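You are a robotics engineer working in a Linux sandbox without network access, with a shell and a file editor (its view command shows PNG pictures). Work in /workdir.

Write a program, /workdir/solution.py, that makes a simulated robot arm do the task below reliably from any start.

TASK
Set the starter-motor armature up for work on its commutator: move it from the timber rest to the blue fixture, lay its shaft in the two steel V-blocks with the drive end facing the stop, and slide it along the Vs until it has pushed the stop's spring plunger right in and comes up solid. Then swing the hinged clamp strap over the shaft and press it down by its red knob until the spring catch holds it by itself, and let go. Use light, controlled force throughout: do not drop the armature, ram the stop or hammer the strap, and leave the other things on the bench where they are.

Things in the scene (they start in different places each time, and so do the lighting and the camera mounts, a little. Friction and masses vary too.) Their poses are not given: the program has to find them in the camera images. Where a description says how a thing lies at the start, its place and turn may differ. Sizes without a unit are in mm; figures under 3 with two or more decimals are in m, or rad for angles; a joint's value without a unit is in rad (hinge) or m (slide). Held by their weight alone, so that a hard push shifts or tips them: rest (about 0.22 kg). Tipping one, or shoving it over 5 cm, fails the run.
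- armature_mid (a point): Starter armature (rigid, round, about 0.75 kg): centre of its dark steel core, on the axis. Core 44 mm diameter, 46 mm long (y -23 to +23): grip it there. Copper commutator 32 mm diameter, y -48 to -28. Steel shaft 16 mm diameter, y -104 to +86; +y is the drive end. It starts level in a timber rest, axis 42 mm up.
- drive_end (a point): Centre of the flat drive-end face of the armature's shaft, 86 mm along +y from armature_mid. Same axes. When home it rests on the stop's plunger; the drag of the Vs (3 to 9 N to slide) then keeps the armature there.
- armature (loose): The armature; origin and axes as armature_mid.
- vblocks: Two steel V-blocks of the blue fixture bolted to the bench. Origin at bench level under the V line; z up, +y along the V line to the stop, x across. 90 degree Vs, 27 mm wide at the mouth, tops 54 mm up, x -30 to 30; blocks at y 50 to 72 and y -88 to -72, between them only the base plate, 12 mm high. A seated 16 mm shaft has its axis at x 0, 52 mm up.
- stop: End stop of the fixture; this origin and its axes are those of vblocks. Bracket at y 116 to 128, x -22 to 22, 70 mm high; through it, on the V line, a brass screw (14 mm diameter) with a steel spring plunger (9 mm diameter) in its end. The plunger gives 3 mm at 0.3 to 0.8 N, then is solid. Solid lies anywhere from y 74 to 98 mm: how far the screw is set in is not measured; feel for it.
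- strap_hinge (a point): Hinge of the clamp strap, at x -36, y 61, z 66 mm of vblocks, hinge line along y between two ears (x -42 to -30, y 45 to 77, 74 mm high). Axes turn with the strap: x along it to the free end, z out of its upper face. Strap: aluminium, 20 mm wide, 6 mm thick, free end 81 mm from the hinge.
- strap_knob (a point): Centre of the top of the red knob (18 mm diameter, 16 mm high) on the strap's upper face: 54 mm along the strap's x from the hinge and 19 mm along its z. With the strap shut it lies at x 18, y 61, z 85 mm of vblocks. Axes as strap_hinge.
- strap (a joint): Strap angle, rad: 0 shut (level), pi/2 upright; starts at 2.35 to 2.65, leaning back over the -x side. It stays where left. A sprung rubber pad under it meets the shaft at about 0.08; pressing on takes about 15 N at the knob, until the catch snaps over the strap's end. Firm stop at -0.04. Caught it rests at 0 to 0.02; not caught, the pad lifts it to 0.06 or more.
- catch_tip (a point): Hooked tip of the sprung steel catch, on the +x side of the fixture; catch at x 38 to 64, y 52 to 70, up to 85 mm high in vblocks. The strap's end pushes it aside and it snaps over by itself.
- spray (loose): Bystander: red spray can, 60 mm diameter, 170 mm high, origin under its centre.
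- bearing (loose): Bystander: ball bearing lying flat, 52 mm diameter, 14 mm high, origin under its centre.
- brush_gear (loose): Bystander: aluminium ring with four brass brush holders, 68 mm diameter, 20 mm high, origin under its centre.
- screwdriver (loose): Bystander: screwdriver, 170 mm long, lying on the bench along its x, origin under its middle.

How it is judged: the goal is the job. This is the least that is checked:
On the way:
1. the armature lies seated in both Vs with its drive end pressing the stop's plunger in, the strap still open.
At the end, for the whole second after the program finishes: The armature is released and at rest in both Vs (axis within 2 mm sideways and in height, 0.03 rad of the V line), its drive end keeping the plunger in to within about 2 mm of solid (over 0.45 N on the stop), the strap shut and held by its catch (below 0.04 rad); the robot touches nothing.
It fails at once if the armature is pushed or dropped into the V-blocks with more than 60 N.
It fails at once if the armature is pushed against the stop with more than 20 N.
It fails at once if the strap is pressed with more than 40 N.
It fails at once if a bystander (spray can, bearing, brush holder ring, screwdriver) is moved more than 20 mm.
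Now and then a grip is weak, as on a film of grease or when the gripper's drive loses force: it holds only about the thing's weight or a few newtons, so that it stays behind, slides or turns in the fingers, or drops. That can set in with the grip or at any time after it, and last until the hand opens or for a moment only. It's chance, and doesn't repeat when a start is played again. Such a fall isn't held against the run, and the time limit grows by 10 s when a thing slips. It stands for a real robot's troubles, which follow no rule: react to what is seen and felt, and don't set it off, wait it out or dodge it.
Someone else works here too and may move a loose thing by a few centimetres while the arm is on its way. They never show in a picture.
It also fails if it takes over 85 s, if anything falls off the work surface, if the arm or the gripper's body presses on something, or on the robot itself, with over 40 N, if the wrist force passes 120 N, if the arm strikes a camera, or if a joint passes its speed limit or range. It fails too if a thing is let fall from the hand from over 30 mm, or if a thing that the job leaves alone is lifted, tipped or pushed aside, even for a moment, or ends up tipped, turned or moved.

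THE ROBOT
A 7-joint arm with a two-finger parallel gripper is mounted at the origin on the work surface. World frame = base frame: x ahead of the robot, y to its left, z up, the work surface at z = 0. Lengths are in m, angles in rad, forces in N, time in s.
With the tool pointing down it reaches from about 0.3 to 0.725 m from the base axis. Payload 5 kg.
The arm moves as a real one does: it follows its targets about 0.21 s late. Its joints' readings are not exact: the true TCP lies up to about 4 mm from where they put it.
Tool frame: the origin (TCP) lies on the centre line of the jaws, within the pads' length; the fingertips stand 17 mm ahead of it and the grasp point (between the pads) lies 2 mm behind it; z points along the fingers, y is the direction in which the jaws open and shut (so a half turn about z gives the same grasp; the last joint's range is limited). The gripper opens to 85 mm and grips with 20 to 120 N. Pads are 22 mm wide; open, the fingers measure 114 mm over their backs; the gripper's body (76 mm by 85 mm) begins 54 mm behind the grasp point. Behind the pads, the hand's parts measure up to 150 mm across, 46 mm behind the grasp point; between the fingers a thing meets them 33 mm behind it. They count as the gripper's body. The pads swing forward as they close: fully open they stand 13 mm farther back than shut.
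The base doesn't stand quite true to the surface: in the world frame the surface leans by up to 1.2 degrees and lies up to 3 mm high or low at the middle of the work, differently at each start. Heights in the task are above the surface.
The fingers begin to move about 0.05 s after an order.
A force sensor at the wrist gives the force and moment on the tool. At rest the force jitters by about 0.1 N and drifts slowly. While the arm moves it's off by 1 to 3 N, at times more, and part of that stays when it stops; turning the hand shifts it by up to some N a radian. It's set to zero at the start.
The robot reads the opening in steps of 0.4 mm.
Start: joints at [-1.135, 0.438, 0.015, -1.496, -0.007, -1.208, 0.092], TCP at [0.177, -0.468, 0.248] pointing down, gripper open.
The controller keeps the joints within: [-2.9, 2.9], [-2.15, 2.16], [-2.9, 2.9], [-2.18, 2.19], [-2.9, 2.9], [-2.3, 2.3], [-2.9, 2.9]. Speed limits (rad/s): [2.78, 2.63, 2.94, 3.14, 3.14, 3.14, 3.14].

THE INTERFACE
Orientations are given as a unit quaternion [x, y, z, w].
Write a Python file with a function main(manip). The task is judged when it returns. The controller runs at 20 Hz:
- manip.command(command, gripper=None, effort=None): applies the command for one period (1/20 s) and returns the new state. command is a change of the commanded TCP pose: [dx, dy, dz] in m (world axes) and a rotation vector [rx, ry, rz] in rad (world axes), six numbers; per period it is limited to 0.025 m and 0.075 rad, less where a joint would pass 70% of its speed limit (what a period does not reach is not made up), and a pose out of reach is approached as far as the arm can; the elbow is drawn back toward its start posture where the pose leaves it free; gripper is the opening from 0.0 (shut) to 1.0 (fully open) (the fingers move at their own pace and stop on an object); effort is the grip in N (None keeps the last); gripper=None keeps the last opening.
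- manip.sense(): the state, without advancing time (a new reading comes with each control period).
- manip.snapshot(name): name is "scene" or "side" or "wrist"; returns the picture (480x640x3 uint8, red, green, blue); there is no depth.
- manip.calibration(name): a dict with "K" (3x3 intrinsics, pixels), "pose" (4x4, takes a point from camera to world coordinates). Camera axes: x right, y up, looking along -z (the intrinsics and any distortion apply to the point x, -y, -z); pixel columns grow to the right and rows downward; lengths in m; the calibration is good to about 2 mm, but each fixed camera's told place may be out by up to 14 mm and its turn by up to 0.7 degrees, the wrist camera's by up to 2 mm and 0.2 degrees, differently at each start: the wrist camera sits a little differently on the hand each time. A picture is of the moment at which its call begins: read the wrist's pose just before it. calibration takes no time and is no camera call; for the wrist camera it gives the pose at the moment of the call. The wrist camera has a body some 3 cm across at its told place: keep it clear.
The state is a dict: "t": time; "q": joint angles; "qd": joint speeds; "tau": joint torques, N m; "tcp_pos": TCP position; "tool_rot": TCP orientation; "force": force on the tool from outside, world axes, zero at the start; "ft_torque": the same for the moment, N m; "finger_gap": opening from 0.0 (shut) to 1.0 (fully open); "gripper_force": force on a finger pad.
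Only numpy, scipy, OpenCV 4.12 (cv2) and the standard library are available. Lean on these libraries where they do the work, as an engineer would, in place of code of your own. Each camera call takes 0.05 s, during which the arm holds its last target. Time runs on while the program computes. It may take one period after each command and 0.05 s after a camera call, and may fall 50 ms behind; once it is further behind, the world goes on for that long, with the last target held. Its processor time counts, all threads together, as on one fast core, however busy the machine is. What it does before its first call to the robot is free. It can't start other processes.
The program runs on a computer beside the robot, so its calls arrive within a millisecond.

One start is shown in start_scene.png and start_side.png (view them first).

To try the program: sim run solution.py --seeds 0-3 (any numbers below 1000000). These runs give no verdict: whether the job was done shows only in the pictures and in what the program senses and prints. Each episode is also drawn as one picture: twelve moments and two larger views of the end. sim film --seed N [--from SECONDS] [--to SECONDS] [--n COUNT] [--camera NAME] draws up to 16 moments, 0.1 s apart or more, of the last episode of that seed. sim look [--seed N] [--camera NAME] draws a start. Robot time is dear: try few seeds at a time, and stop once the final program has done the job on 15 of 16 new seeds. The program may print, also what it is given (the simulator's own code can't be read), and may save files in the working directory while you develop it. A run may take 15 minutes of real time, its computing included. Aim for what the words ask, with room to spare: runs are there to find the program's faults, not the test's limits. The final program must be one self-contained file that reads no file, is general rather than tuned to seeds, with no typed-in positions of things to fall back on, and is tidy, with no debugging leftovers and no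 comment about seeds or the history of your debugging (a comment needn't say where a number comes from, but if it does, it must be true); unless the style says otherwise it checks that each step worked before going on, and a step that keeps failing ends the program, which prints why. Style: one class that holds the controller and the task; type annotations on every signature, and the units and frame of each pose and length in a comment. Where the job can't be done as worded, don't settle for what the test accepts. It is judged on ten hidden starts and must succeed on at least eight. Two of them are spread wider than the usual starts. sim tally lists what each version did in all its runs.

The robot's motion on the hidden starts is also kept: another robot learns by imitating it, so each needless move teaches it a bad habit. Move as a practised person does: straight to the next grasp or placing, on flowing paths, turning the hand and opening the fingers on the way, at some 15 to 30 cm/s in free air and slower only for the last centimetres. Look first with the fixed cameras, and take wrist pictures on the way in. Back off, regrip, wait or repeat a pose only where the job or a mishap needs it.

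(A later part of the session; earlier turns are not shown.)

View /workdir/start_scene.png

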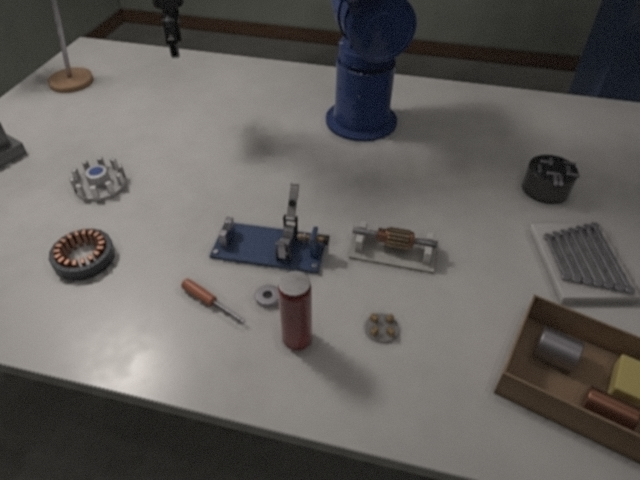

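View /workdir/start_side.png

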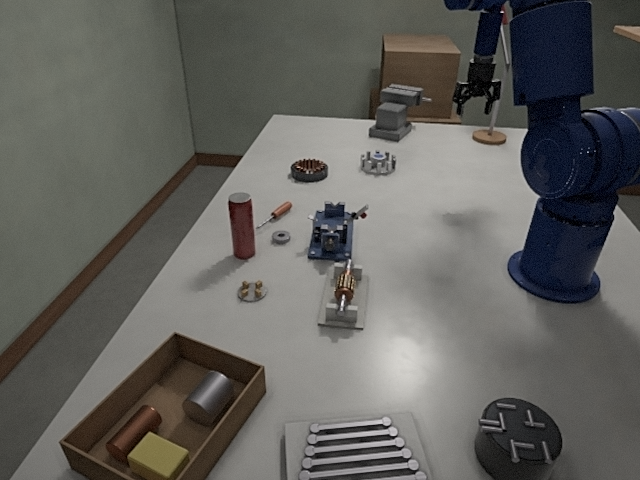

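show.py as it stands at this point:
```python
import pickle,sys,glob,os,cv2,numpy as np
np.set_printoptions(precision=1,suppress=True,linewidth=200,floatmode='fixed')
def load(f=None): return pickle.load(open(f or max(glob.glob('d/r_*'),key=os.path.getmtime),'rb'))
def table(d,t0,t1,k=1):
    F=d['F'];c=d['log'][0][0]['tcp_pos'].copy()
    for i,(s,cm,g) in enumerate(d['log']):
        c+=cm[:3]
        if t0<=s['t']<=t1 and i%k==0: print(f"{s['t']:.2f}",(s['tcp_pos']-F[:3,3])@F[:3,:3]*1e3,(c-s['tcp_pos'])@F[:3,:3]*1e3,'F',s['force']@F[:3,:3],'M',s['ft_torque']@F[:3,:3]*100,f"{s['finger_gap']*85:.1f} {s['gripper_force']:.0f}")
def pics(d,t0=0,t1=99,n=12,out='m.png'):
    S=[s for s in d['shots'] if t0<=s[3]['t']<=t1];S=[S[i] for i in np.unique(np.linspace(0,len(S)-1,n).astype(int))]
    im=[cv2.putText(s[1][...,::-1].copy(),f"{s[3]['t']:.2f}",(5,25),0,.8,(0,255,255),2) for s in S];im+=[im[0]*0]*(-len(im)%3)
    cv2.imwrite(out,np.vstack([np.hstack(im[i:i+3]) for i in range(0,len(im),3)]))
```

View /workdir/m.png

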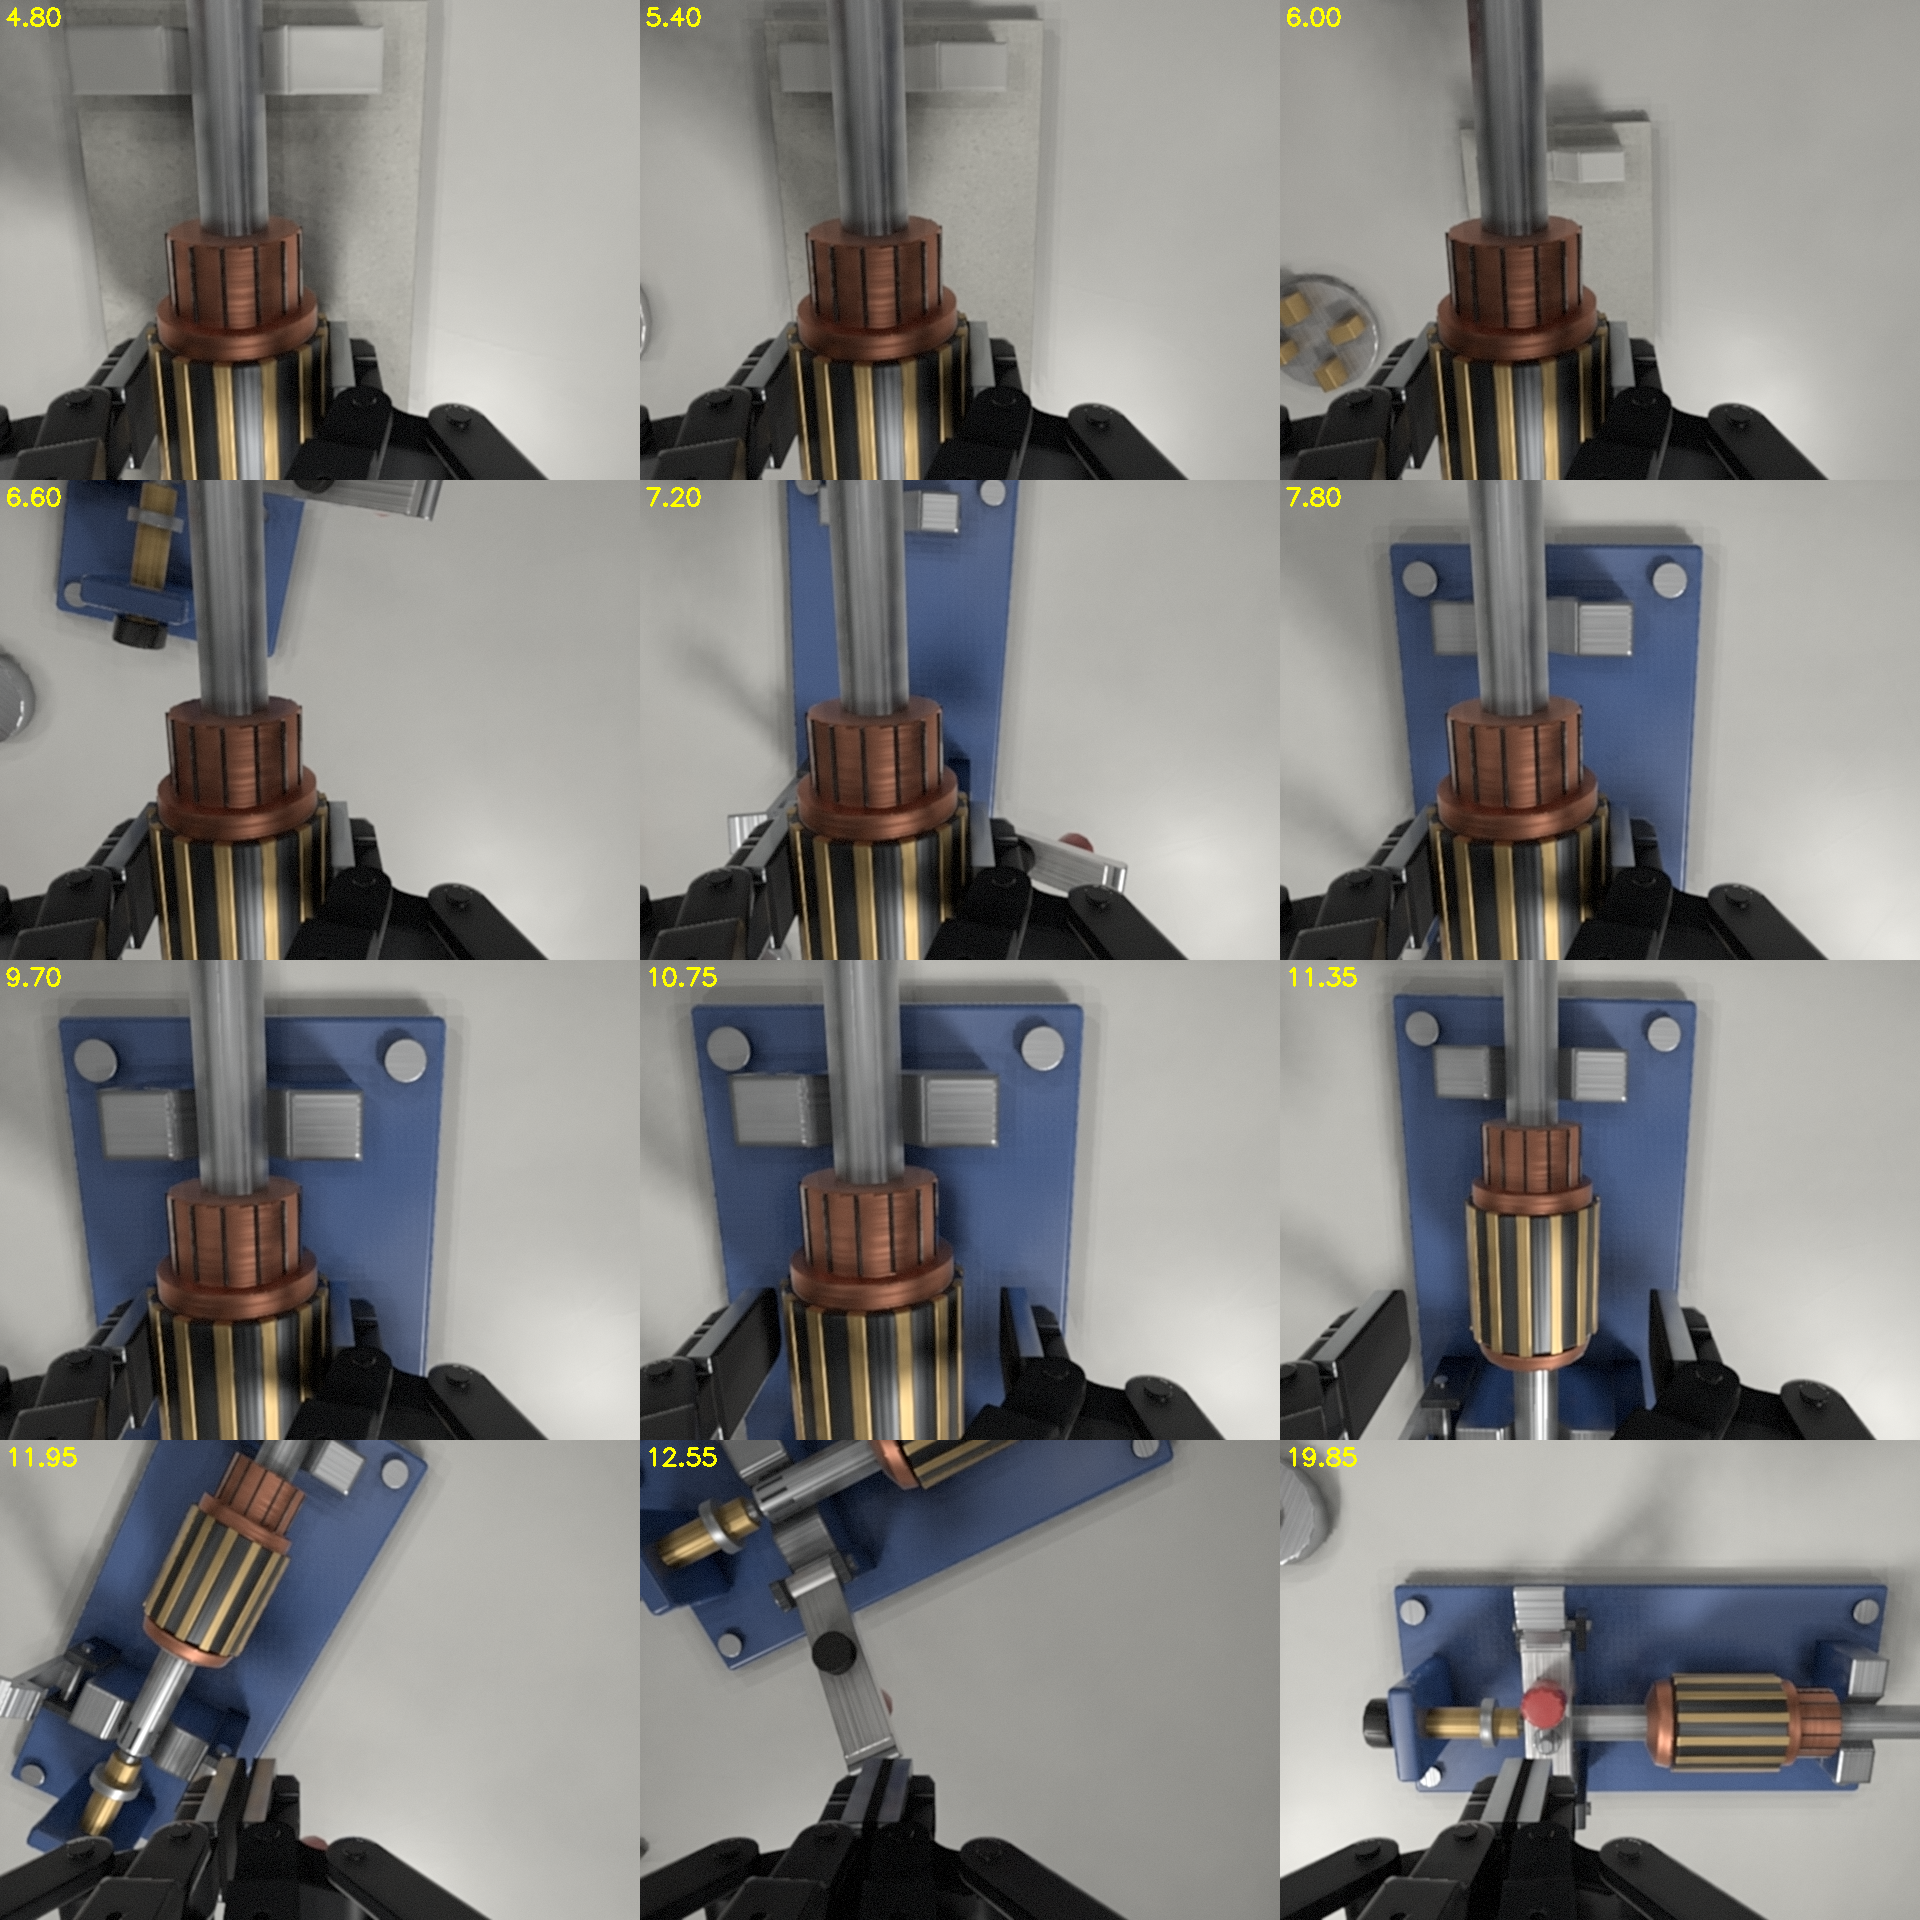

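```bash
cd /workdir; python3 -c "
from show import *
np.set_printoptions(precision=2,floatmode='fixed')
d=load('d/k0.pkl');L=[s for s,_,_ in d['log']]
for a,b in((7.9,11),(17.2,19.3),(4.2,5.3)):
  S=[s for s in L if a<=s['t']<=b];q0=S[0]['q'];print(q0)
  for s in S: print(f\"{s['t']:.2f}\",(s['q']-q0)*1e3,s['tau'],s['force'])
"
```

```text
[-0.38  0.86  0.04 -1.30 -0.05 -0.98  1.60]
7.90 [0.00 0.00 0.00 0.00 0.00 0.00 0.00] [-17.86 -60.40   2.98   8.79  -5.92   4.91   0.85] [ 0.61  0.39 -8.04]
7.95 [-1.26  5.75 -0.00 -2.86 -0.74  8.19  0.81] [-17.06 -52.48   8.77   8.66  -5.97   5.16   0.86] [ 0.16 -0.03 -7.97]
8.00 [-2.28 10.45  0.03 -5.01 -1.65 15.45  1.63] [-17.12 -48.59  14.40   8.23  -5.89   4.98   0.86] [-0.04 -0.79 -8.00]
8.05 [-3.11 14.42  0.89 -6.53 -2.73 21.25  2.48] [-16.94 -47.88  14.88   7.56  -5.71   4.96   0.85] [ 0.33 -0.37 -8.29]
8.10 [-3.77 17.72  2.84 -7.67 -3.65 25.68  3.29] [-17.25 -49.22  12.51   6.99  -5.78   4.95   0.85] [ 0.62 -0.39 -7.61]
8.15 [-4.28 20.34  5.31 -8.62 -4.46 29.06  4.05] [-18.02 -49.88   9.48   6.70  -5.88   4.96   0.86] [ 0.18 -0.54 -8.00]
8.20 [-4.67 22.28  7.67 -9.47 -5.28 31.64  4.77] [-18.87 -49.09   7.41   6.64  -5.93   4.98   0.86] [ 0.38  0.08 -7.83]
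8.25 [ -5.01  23.63   9.50 -10.27  -6.11  33.67   5.44] [-19.48 -47.26   6.86   6.58  -5.93   4.99   0.87] [ 0.79 -0.32 -7.80]
8.30 [ -5.37  24.55  10.70 -10.99  -6.95  35.30   6.07] [-19.70 -45.05   7.51   6.50  -5.88   5.02   0.85] [ 0.85 -0.24 -7.74]
8.35 [ -5.76  25.22  11.45 -11.63  -7.77  36.68   6.67] [-19.58 -43.10   8.66   6.38  -5.85   5.03   0.87] [ 0.38 -0.51 -7.38]
8.40 [ -6.20  25.76  12.01 -12.22  -8.57  37.88   7.25] [-19.27 -41.76   9.65   6.28  -5.82   5.03   0.84] [ 0.57 -0.43 -7.38]
8.45 [ -6.65  26.29  12.58 -12.78  -9.32  38.96   7.79] [-18.95 -41.10  10.18   6.21  -5.80   5.04   0.84] [ 0.34 -0.35 -7.40]
8.50 [ -7.10  26.85  13.25 -13.33 -10.03  39.96   8.33] [-18.73 -41.01  10.22   6.17  -5.80   5.04   0.86] [ 0.63 -0.28 -7.58]
8.55 [ -7.52  27.43  14.03 -13.86 -10.72  40.90   8.84] [-18.71 -41.25   9.95   6.18  -5.80   5.05   0.85] [ 0.64 -0.39 -7.70]
8.60 [ -7.90  28.03  14.86 -14.38 -11.38  41.81   9.33] [-18.75 -41.62   9.62   6.19  -5.82   5.04   0.85] [ 0.68 -0.40 -7.71]
8.65 [ -8.25  28.62  15.66 -14.87 -12.03  42.69   9.82] [-18.87 -41.91   9.40   6.19  -5.82   5.04   0.85] [ 0.61 -0.71 -7.87]
8.70 [ -8.58  29.17  16.38 -15.36 -12.68  43.55  10.29] [-18.98 -42.09   9.35   6.19  -5.82   5.06   0.85] [ 0.62 -0.43 -7.55]
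8.75 [ -8.90  29.70  17.03 -15.81 -13.31  44.40  10.75] [-19.02 -42.12   9.41   6.18  -5.84   5.05   0.85] [ 0.82 -0.18 -7.60]
8.80 [ -9.21  30.19  17.61 -16.26 -13.94  45.23  11.19] [-19.03 -42.04   9.55   6.14  -5.80   5.04   0.84] [ 0.76 -0.22 -7.72]
8.85 [ -9.53  30.65  18.16 -16.69 -14.56  46.06  11.63] [-19.01 -41.91   9.67   6.13  -5.80   5.05   0.86] [ 0.48 -0.15 -7.83]
8.90 [ -9.83  31.10  18.71 -17.12 -15.16  46.89  12.06] [-18.99 -41.78   9.72   6.11  -5.80   5.04   0.85] [ 0.60 -0.35 -7.69]
8.95 [-10.14  31.54  19.24 -17.53 -15.74  47.71  12.50] [-18.94 -41.64   9.74   6.05  -5.79   5.01   0.85] [ 0.33 -0.44 -7.30]
9.00 [-10.42  31.85  19.76 -17.76 -16.37  48.22  13.03] [-19.15 -39.57   9.91   5.04  -5.71   5.57   0.80] [-0.72  1.58  4.97]
9.05 [-10.64  31.96  20.23 -17.77 -16.93  48.17  13.44] [-19.66 -35.14  10.23   3.39  -5.75   6.42   0.80] [-2.61  3.03 10.12]
9.15 [-10.94  31.95  20.98 -17.82 -17.92  48.07  14.26] [-19.30 -33.95  10.79   1.68  -5.71   7.35   0.83] [-6.15  4.18 12.92]
9.20 [-10.98  31.91  21.27 -18.09 -18.47  48.18  14.73] [-19.04 -35.50  11.14   2.62  -5.42   7.57   0.82] [-2.66  3.14 17.24]
9.25 [-10.99  31.89  21.52 -18.35 -19.03  48.49  15.27] [-18.03 -38.30  11.52   1.84  -5.25   7.38   0.83] [-5.19  4.00 22.14]
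9.30 [-10.99  31.86  21.74 -18.51 -19.57  48.53  15.82] [-16.70 -41.71  11.94   0.66  -5.02   7.45   0.85] [-3.91  3.53 24.35]
9.35 [-10.99  31.86  21.98 -18.65 -20.06  48.52  16.49] [-15.19 -45.65  12.22  -0.27  -4.83   7.49   0.83] [-4.12  2.86 24.37]
9.40 [-11.00  31.86  22.22 -18.97 -20.56  48.57  17.52] [-13.58 -49.85  12.58  -0.37  -4.62   7.49   0.72] [-3.11  1.44 23.48]
9.45 [-11.00  31.82  22.42 -19.40 -21.06  48.99  18.28] [-11.86 -54.14  13.08  -0.47  -4.39   6.95   0.72] [-4.43  2.05 29.85]
9.50 [-11.00  31.78  22.62 -19.66 -21.56  49.22  18.90] [-10.14 -58.42  13.50  -1.88  -4.20   6.73   0.75] [-4.02  2.30 34.28]
9.55 [-11.01  31.77  22.85 -19.77 -22.03  49.25  19.56] [ -8.37 -62.80  13.77  -3.17  -3.99   6.68   0.79] [-3.82  1.81 36.28]
9.60 [-11.01  31.75  23.08 -19.91 -22.55  49.27  20.26] [ -6.56 -67.19  14.04  -4.12  -3.75   6.61   0.81] [-3.11  1.16 38.94]
9.65 [-11.01  31.73  23.33 -20.06 -23.07  49.30  20.96] [ -4.74 -71.56  14.30  -5.16  -3.47   6.52   0.83] [-2.45  0.45 41.22]
9.70 [-11.01  31.70  23.56 -20.19 -23.58  49.31  21.64] [ -2.89 -75.83  14.60  -6.12  -3.24   6.41   0.87] [-1.93 -0.01 43.58]
9.80 [-11.01  31.67  23.99 -20.42 -24.51  49.34  22.93] [ -0.02 -82.38  15.06  -7.67  -2.79   6.19   0.91] [-1.28 -0.91 47.56]
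9.85 [-11.01  31.66  24.16 -20.50 -24.89  49.34  23.48] [  1.41 -85.41  15.41  -8.28  -2.63   6.06   0.95] [-1.04 -1.25 49.29]
9.90 [-11.02  31.65  24.34 -20.59 -25.26  49.35  24.03] [  2.98 -88.63  15.76  -8.81  -2.50   5.91   0.98] [-0.99 -1.49 50.71]
9.95 [-11.02  31.63  24.52 -20.67 -25.65  49.36  24.61] [  4.67 -91.87  16.07  -9.29  -2.32   5.73   1.00] [-0.96 -1.85 52.34]
10.00 [-11.03  31.50  24.73 -20.84 -26.05  49.38  25.22] [  6.41 -90.21  16.34  -9.21  -2.19   5.51   1.04] [-0.43 -3.44 46.35]
10.05 [-11.06  31.18  24.97 -21.30 -26.48  49.66  25.90] [  8.17 -90.67  16.46  -7.82  -1.95   4.59   1.05] [-0.00 -6.03 38.00]
10.10 [-11.06  30.88  25.20 -21.92 -26.98  50.22  26.59] [  9.94 -92.35  16.92  -6.41  -1.69   4.10   1.07] [ 1.11 -7.63 36.46]
10.15 [-11.07  30.64  25.43 -22.35 -27.45  50.53  27.26] [ 11.56 -93.94  17.21  -6.35  -1.54   3.70   1.10] [ 1.88 -9.03 32.29]
10.20 [-11.08  30.47  25.67 -22.61 -27.91  50.63  27.91] [ 12.91 -96.15  17.51  -6.15  -1.32   3.37   1.10] [  2.43 -10.73  28.41]
10.25 [-11.10  30.35  25.92 -22.80 -28.40  50.66  28.55] [ 13.94 -98.20  17.82  -5.86  -1.11   3.05   1.13] [  2.67 -12.08  25.87]
10.30 [-11.11  30.25  26.17 -22.94 -28.88  50.66  29.15] [ 14.55 -99.83  18.25  -5.41  -0.95   2.65   1.14] [  2.59 -13.27  23.41]
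10.40 [-11.13  30.09  26.64 -23.19 -29.78  50.66  30.18] [  14.40 -102.07   18.95   -4.28   -0.63    1.93    1.15] [  1.61 -14.87  19.56]
10.45 [-11.13  30.04  26.82 -23.27 -30.13  50.64  30.49] [  12.38 -102.88   19.43   -3.89   -0.56    1.65    1.13] [  1.15 -15.23  18.68]
10.50 [-11.14  30.00  26.99 -23.33 -30.47  50.62  30.71] [  10.64 -103.79   19.91   -3.38   -0.52    1.34    1.10] [  0.40 -15.63  18.07]
10.55 [-11.15  29.97  27.18 -23.38 -30.83  50.59  30.90] [   9.16 -104.71   20.37   -2.73   -0.46    0.98    1.07] [ -0.75 -15.90  17.18]
10.60 [-11.15  29.92  27.39 -23.44 -31.21  50.56  31.10] [   7.86 -105.58   20.86   -1.98   -0.38    0.60    1.05] [ -1.87 -16.27  16.23]
10.65 [-11.03  30.01  28.55 -24.25 -30.87  50.50  31.99] [   6.74 -107.24   14.47    3.11   -0.93    0.27    0.77] [ 1.04 -1.25  1.12]
10.70 [-10.98  30.03  30.48 -25.37 -30.85  50.49  32.04] [  11.19 -121.01   10.15    5.16   -0.31   -0.94    0.85] [ 1.29 -0.42  0.70]
10.75 [-10.98  29.92  32.24 -26.11 -30.84  50.49  32.03] [  15.47 -129.41    7.60    5.62    0.25   -2.10    0.91] [ 0.60 -0.29  0.10]
10.85 [-10.96  27.51  33.66 -26.36 -30.85  50.49  32.20] [  21.79 -124.47    8.31    5.00    1.26   -4.54    0.98] [ 0.38 -0.75 -0.29]
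10.90 [-10.48  25.54  33.67 -26.36 -30.85  50.40  32.93] [  19.79 -126.91    8.97    6.03    1.79   -6.27    0.78] [ 1.60 -0.87 -0.28]
10.95 [ -9.74  22.94  33.67 -26.38 -30.84  46.67  32.93] [  17.46 -135.81   10.11    9.12    2.42   -5.38    0.76] [ 1.06 -0.67 -0.48]
11.00 [ -9.02  19.19  33.67 -26.38 -30.84  40.95  32.94] [  15.87 -139.86   11.84   14.00    3.17   -5.31    0.71] [ 0.86 -0.46 -0.75]
[-0.32  0.81  0.17 -1.28 -0.12 -1.06  0.21]
17.20 [0.00 0.00 0.00 0.00 0.00 0.00 0.00] [ 16.92 -31.01 -19.59  28.82   3.38   5.40  -0.85] [-1.74  0.52  6.42]
17.25 [ 0.45  1.06 -0.78  0.69  0.47  0.48 -0.40] [ 16.97 -31.31 -19.60  28.83   3.41   5.42  -0.85] [-2.35  0.89  8.55]
17.30 [ 0.90  2.10 -1.55  1.47  0.93  0.75 -0.80] [ 16.83 -30.53 -19.60  28.38   3.38   5.59  -0.84] [-2.70  1.14  8.83]
17.35 [ 1.34  3.10 -2.29  2.26  1.41  0.95 -1.18] [ 16.77 -30.04 -19.59  28.32   3.37   5.75  -0.85] [-2.74  1.16  9.05]
17.40 [ 1.78  4.09 -3.01  2.99  1.86  1.22 -1.55] [ 16.71 -29.84 -19.57  28.39   3.36   5.85  -0.85] [-3.11  1.28  9.65]
17.45 [ 2.21  5.09 -3.73  3.69  2.29  1.54 -1.93] [ 16.71 -29.74 -19.58  28.42   3.35   5.91  -0.85] [-3.23  1.33  9.94]
17.50 [ 2.62  6.08 -4.43  4.38  2.71  1.86 -2.29] [ 16.69 -29.73 -19.58  28.39   3.33   5.97  -0.86] [-3.37  1.49 10.45]
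17.55 [ 3.02  7.06 -5.12  5.06  3.12  2.20 -2.64] [ 16.70 -29.71 -19.57  28.33   3.33   6.07  -0.85] [-3.47  1.68 10.55]
17.60 [ 3.44  7.92 -5.80  5.81  3.53  2.17 -2.99] [ 16.48 -28.00 -19.46  27.65   3.33   6.50  -0.84] [-6.45  3.31 20.27]
17.65 [ 3.87  8.60 -6.54  6.61  4.04  2.05 -3.34] [ 16.09 -24.72 -19.13  27.07   3.16   6.90  -0.85] [-10.55   5.05  26.11]
17.70 [ 4.31  9.13 -7.31  7.21  4.59  1.97 -3.69] [ 15.78 -22.57 -18.74  27.23   3.03   7.26  -0.84] [-12.84   6.15  30.82]
17.75 [ 4.76  9.52 -8.07  7.70  5.12  1.93 -4.04] [ 15.40 -21.76 -18.50  27.35   2.97   7.40  -0.84] [-14.08   7.00  33.72]
17.80 [ 5.19  9.77 -8.78  8.09  5.67  1.89 -4.40] [ 15.21 -21.54 -18.36  27.79   2.90   7.28  -0.84] [-15.57   7.48  34.33]
17.85 [ 5.58  9.89 -9.46  8.37  6.23  1.86 -4.78] [ 15.26 -21.89 -18.23  28.71   2.86   6.96  -0.83] [-16.34   7.48  32.75]
17.90 [  5.93   9.94 -10.10   8.57   6.79   1.85  -5.15] [ 15.45 -22.83 -18.19  29.71   2.80   6.48  -0.83] [-16.62   7.33  30.57]
17.95 [  6.23   9.96 -10.70   8.77   7.37   1.84  -5.52] [ 15.68 -24.68 -18.20  30.68   2.77   5.90  -0.84] [-17.10   7.22  28.41]
18.00 [  6.53   9.97 -11.27   8.96   7.95   1.82  -5.90] [ 15.93 -26.84 -18.16  31.61   2.71   5.26  -0.85] [-17.66   7.07  26.32]
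18.05 [  6.80   9.99 -11.84   9.15   8.54   1.80  -6.26] [ 16.13 -29.22 -18.10  32.58   2.64   4.54  -0.84] [-18.24   6.86  24.24]
18.10 [  7.05  10.01 -12.37   9.50   9.04   1.95  -6.64] [ 16.30 -31.72 -18.06  33.07   2.82   3.79  -0.85] [-13.70   4.85  21.10]
18.15 [  7.30  10.04 -12.85  10.18   9.27   2.09  -6.99] [ 16.58 -34.29 -18.46  31.30   3.13   3.02  -0.86] [-9.67  3.14 13.48]
18.20 [  7.52  10.09 -13.24  11.05   9.57   2.20  -7.34] [ 17.11 -36.96 -18.97  30.47   3.35   2.24  -0.85] [-6.08  0.98  6.89]
18.25 [  7.72  10.09 -13.63  11.80   9.97   2.19  -7.69] [ 17.44 -39.66 -19.19  30.36   3.41   1.45  -0.86] [-6.36  0.77  6.68]
18.30 [  7.94  10.09 -14.06  12.37  10.43   2.21  -8.04] [ 17.59 -42.40 -19.12  30.63   3.41   0.64  -0.86] [-5.50  0.79  6.65]
18.35 [  8.17  10.08 -14.54  12.87  10.93   2.19  -8.38] [ 17.56 -45.15 -19.00  30.86   3.39  -0.15  -0.85] [-5.78  0.82  6.40]
18.40 [  8.42  10.09 -15.02  13.37  11.41   2.21  -8.72] [ 17.50 -47.92 -18.92  30.92   3.38  -0.95  -0.86] [-5.80  0.92  6.38]
18.45 [  8.67  10.09 -15.48  13.89  11.87   2.22  -9.04] [ 17.44 -50.70 -18.89  30.89   3.42  -1.76  -0.86] [-5.55  0.65  6.11]
18.50 [  8.92  10.09 -15.93  14.44  12.31   2.21  -9.36] [ 17.44 -53.52 -18.91  30.83   3.44  -2.57  -0.86] [-5.37  0.47  5.93]
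18.55 [  9.16  10.10 -16.36  14.99  12.75   2.22  -9.67] [ 17.46 -56.34 -18.92  30.82   3.45  -3.38  -0.85] [-5.50  0.61  6.00]
18.60 [  9.39  10.09 -16.77  15.53  13.18   2.22  -9.98] [ 17.49 -59.18 -18.92  30.81   3.45  -4.19  -0.84] [-5.48  0.65  5.71]
18.65 [  9.62  10.10 -17.18  16.07  13.60   2.15 -10.28] [ 17.51 -62.03 -18.94  30.78   3.47  -4.59  -0.85] [-4.29  0.39  5.13]
18.70 [  9.85  10.08 -17.54  16.75  13.99   0.96 -10.57] [ 17.39 -64.88 -19.15  29.80   3.53  -4.20  -0.87] [-3.22  0.26  5.66]
18.75 [ 10.08  10.09 -17.89  17.43  14.40  -0.07 -10.86] [ 17.40 -67.75 -19.23  29.75   3.52  -4.00  -0.86] [-3.67  0.01  5.29]
18.80 [ 10.29  10.09 -18.25  17.97  14.78  -0.89 -11.14] [ 17.44 -70.63 -19.21  29.93   3.54  -4.13  -0.85] [-3.55  0.25  4.95]
18.85 [ 10.49  10.09 -18.62  18.47  15.18  -1.66 -11.43] [ 17.49 -75.78 -19.17  29.99   3.57  -4.57  -0.85] [-2.82  0.02  4.56]
18.90 [ 10.70  10.12 -18.93  19.03  15.66  -2.81 -11.71] [ 17.50 -85.89 -19.42  29.52   3.51  -5.48  -0.86] [-0.55 -0.31  0.17]
18.95 [ 10.93  10.13 -19.14  19.49  16.34  -5.17 -11.97] [ 17.29 -96.63 -19.99  30.01   3.26  -4.99  -0.85] [-0.82  0.07 -0.17]
19.00 [ 11.15  10.12 -19.34  19.86  16.79  -7.40 -12.24] [  17.15 -107.94  -20.32   30.42    3.30   -4.95   -0.85] [-1.01 -0.51 -0.08]
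19.05 [ 11.37  10.13 -19.61  20.28  17.17  -9.16 -12.49] [  17.03 -119.87  -20.40   30.52    3.33   -5.01   -0.84] [-0.85 -0.32  0.00]
19.10 [ 11.58   9.98 -19.94  20.75  17.55 -10.76 -12.74] [  17.09 -126.65  -20.32   30.63    3.30   -5.00   -0.86] [-0.89 -0.26 -0.24]
19.15 [ 11.75   9.13 -20.30  21.23  17.93 -12.23 -12.99] [  17.17 -125.31  -20.20   30.71    3.30   -5.00   -0.85] [-1.01 -0.40 -0.12]
19.20 [ 11.92   7.67 -20.68  21.76  18.28 -13.58 -13.22] [  17.15 -121.85  -20.01   30.77    3.30   -5.07   -0.85] [-1.14 -0.19  0.18]
19.25 [ 12.07   5.82 -21.02  22.42  18.64 -15.19 -13.47] [  17.02 -120.61  -19.72   31.20    3.32   -5.19   -0.85] [-1.43 -0.13 -0.08]
19.30 [ 12.20   3.70 -21.26  23.34  19.04 -17.65 -13.73] [  16.83 -121.90  -19.45   31.87    3.32   -5.25   -0.84] [-1.31 -0.14 -0.21]
[ 0.24  0.80  0.18 -1.47 -0.16 -0.88  1.97]
4.20 [0.00 0.00 0.00 0.00 0.00 0.00 0.00] [ 15.88 -43.19 -19.23   4.08  -5.22   5.09   0.79] [ 0.74 -0.54  0.21]
4.25 [ 1.02  7.39 -2.62 -0.90 -0.12  7.68 -0.01] [ 17.36 -44.64 -19.92   3.83  -5.11   4.92   0.67] [ 0.39 -0.52  0.19]
4.30 [ 1.98 13.62 -5.17 -1.68 -0.12 13.87  0.00] [ 18.22 -47.12 -20.19   4.11  -4.45   4.90   0.41] [ 0.46 -0.18  0.06]
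4.35 [ 2.99 18.60 -7.70 -2.18 -0.12 18.47  0.00] [ 18.50 -49.15 -20.03   4.44  -3.25   4.91   0.04] [ 0.28 -0.33 -0.68]
4.40 [  4.07  22.28 -10.15  -2.33  -0.13  21.73   0.00] [ 18.46 -48.62 -19.74   4.54  -1.58   4.94  -0.47] [-0.16  0.15 -0.26]
4.45 [  5.22  24.78 -12.47  -2.32  -0.12  23.98  -0.02] [ 18.26 -45.62 -19.60   5.76   0.59   4.93  -1.10] [ 0.46  0.21 -0.49]
4.50 [  6.41  26.37 -14.65  -2.31  -0.13  25.47  -2.33] [ 18.01 -41.59 -19.62   7.53   3.23   4.96  -0.76] [ 0.38  0.01 -0.27]
4.55 [  7.61  27.37 -16.67  -2.31   0.60  26.45  -3.71] [ 17.87 -37.72 -19.70   9.80   4.21   4.95  -0.90] [ 0.66  0.02 -0.18]
4.60 [  8.81  28.10 -18.58  -2.31   3.49  27.06  -5.40] [ 17.66 -34.95 -19.89  12.54   3.36   4.98  -0.84] [ 0.45  0.14 -0.06]
4.65 [  9.99  28.72 -20.40  -2.31   6.01  27.43  -6.88] [ 17.46 -33.52 -20.10  15.69   3.39   4.99  -0.86] [ 0.41  0.02 -0.15]
4.70 [ 11.12  29.32 -22.21  -2.18   7.96  28.07  -8.34] [ 17.49 -32.92 -20.14  19.27   3.92   4.13  -0.87] [ 4.81 -0.33  2.75]
4.75 [ 12.21  29.70 -24.06  -2.07   9.00  30.18  -9.65] [ 17.96 -29.21 -19.50  21.88   4.69   2.85  -0.86] [ 4.65  2.41 17.39]
4.80 [ 13.32  29.76 -25.85  -1.46  10.78  30.13 -10.85] [ 17.04 -23.51 -19.61  19.73   4.46   2.87  -0.87] [ 3.70  1.72 17.44]
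4.90 [ 15.37  29.97 -29.10  -0.66  13.89  30.29 -13.08] [ 16.58 -25.11 -19.08  22.10   4.35   2.73  -0.85] [9.39 2.43 4.75]
4.95 [ 16.17  30.31 -30.34  -0.07  15.03  30.22 -13.99] [ 16.78 -37.11 -19.43  21.87   4.64   1.63  -0.90] [7.52 0.91 5.57]
5.00 [ 16.80  30.38 -31.48   0.40  16.53  30.13 -15.19] [ 17.77 -64.92 -18.75  25.01   4.59  -1.61  -0.89] [ 5.37 -1.55 -1.72]
5.05 [ 17.28  30.42 -32.57   0.77  18.62  30.03 -16.68] [  18.61 -104.17  -18.05   29.40    4.30   -6.73   -0.85] [ 2.91 -2.52 -4.73]
5.10 [ 17.74  30.26 -33.29   1.92  21.59  24.89 -18.43] [  17.93 -150.64  -18.79   32.87    3.39   -7.13   -0.84] [ 1.71  0.59 -9.45]
5.20 [ 18.60  22.36 -33.64   7.73  27.34   2.06 -21.90] [  17.73 -168.09  -20.49   35.27    2.84   -5.32   -0.83] [-0.27 -0.81 -9.77]
5.25 [ 19.03  13.66 -33.63  12.51  29.32 -10.91 -23.03] [  19.95 -178.35  -18.71   38.84    2.99   -6.56   -0.83] [ 0.35 -1.07 -9.51]
5.30 [ 19.72   1.53 -33.65  19.65  31.34 -30.18 -23.64] [  20.52 -163.43  -15.74   38.42    2.98   -5.94   -0.84] [ 0.50 -0.68 -9.62]
```

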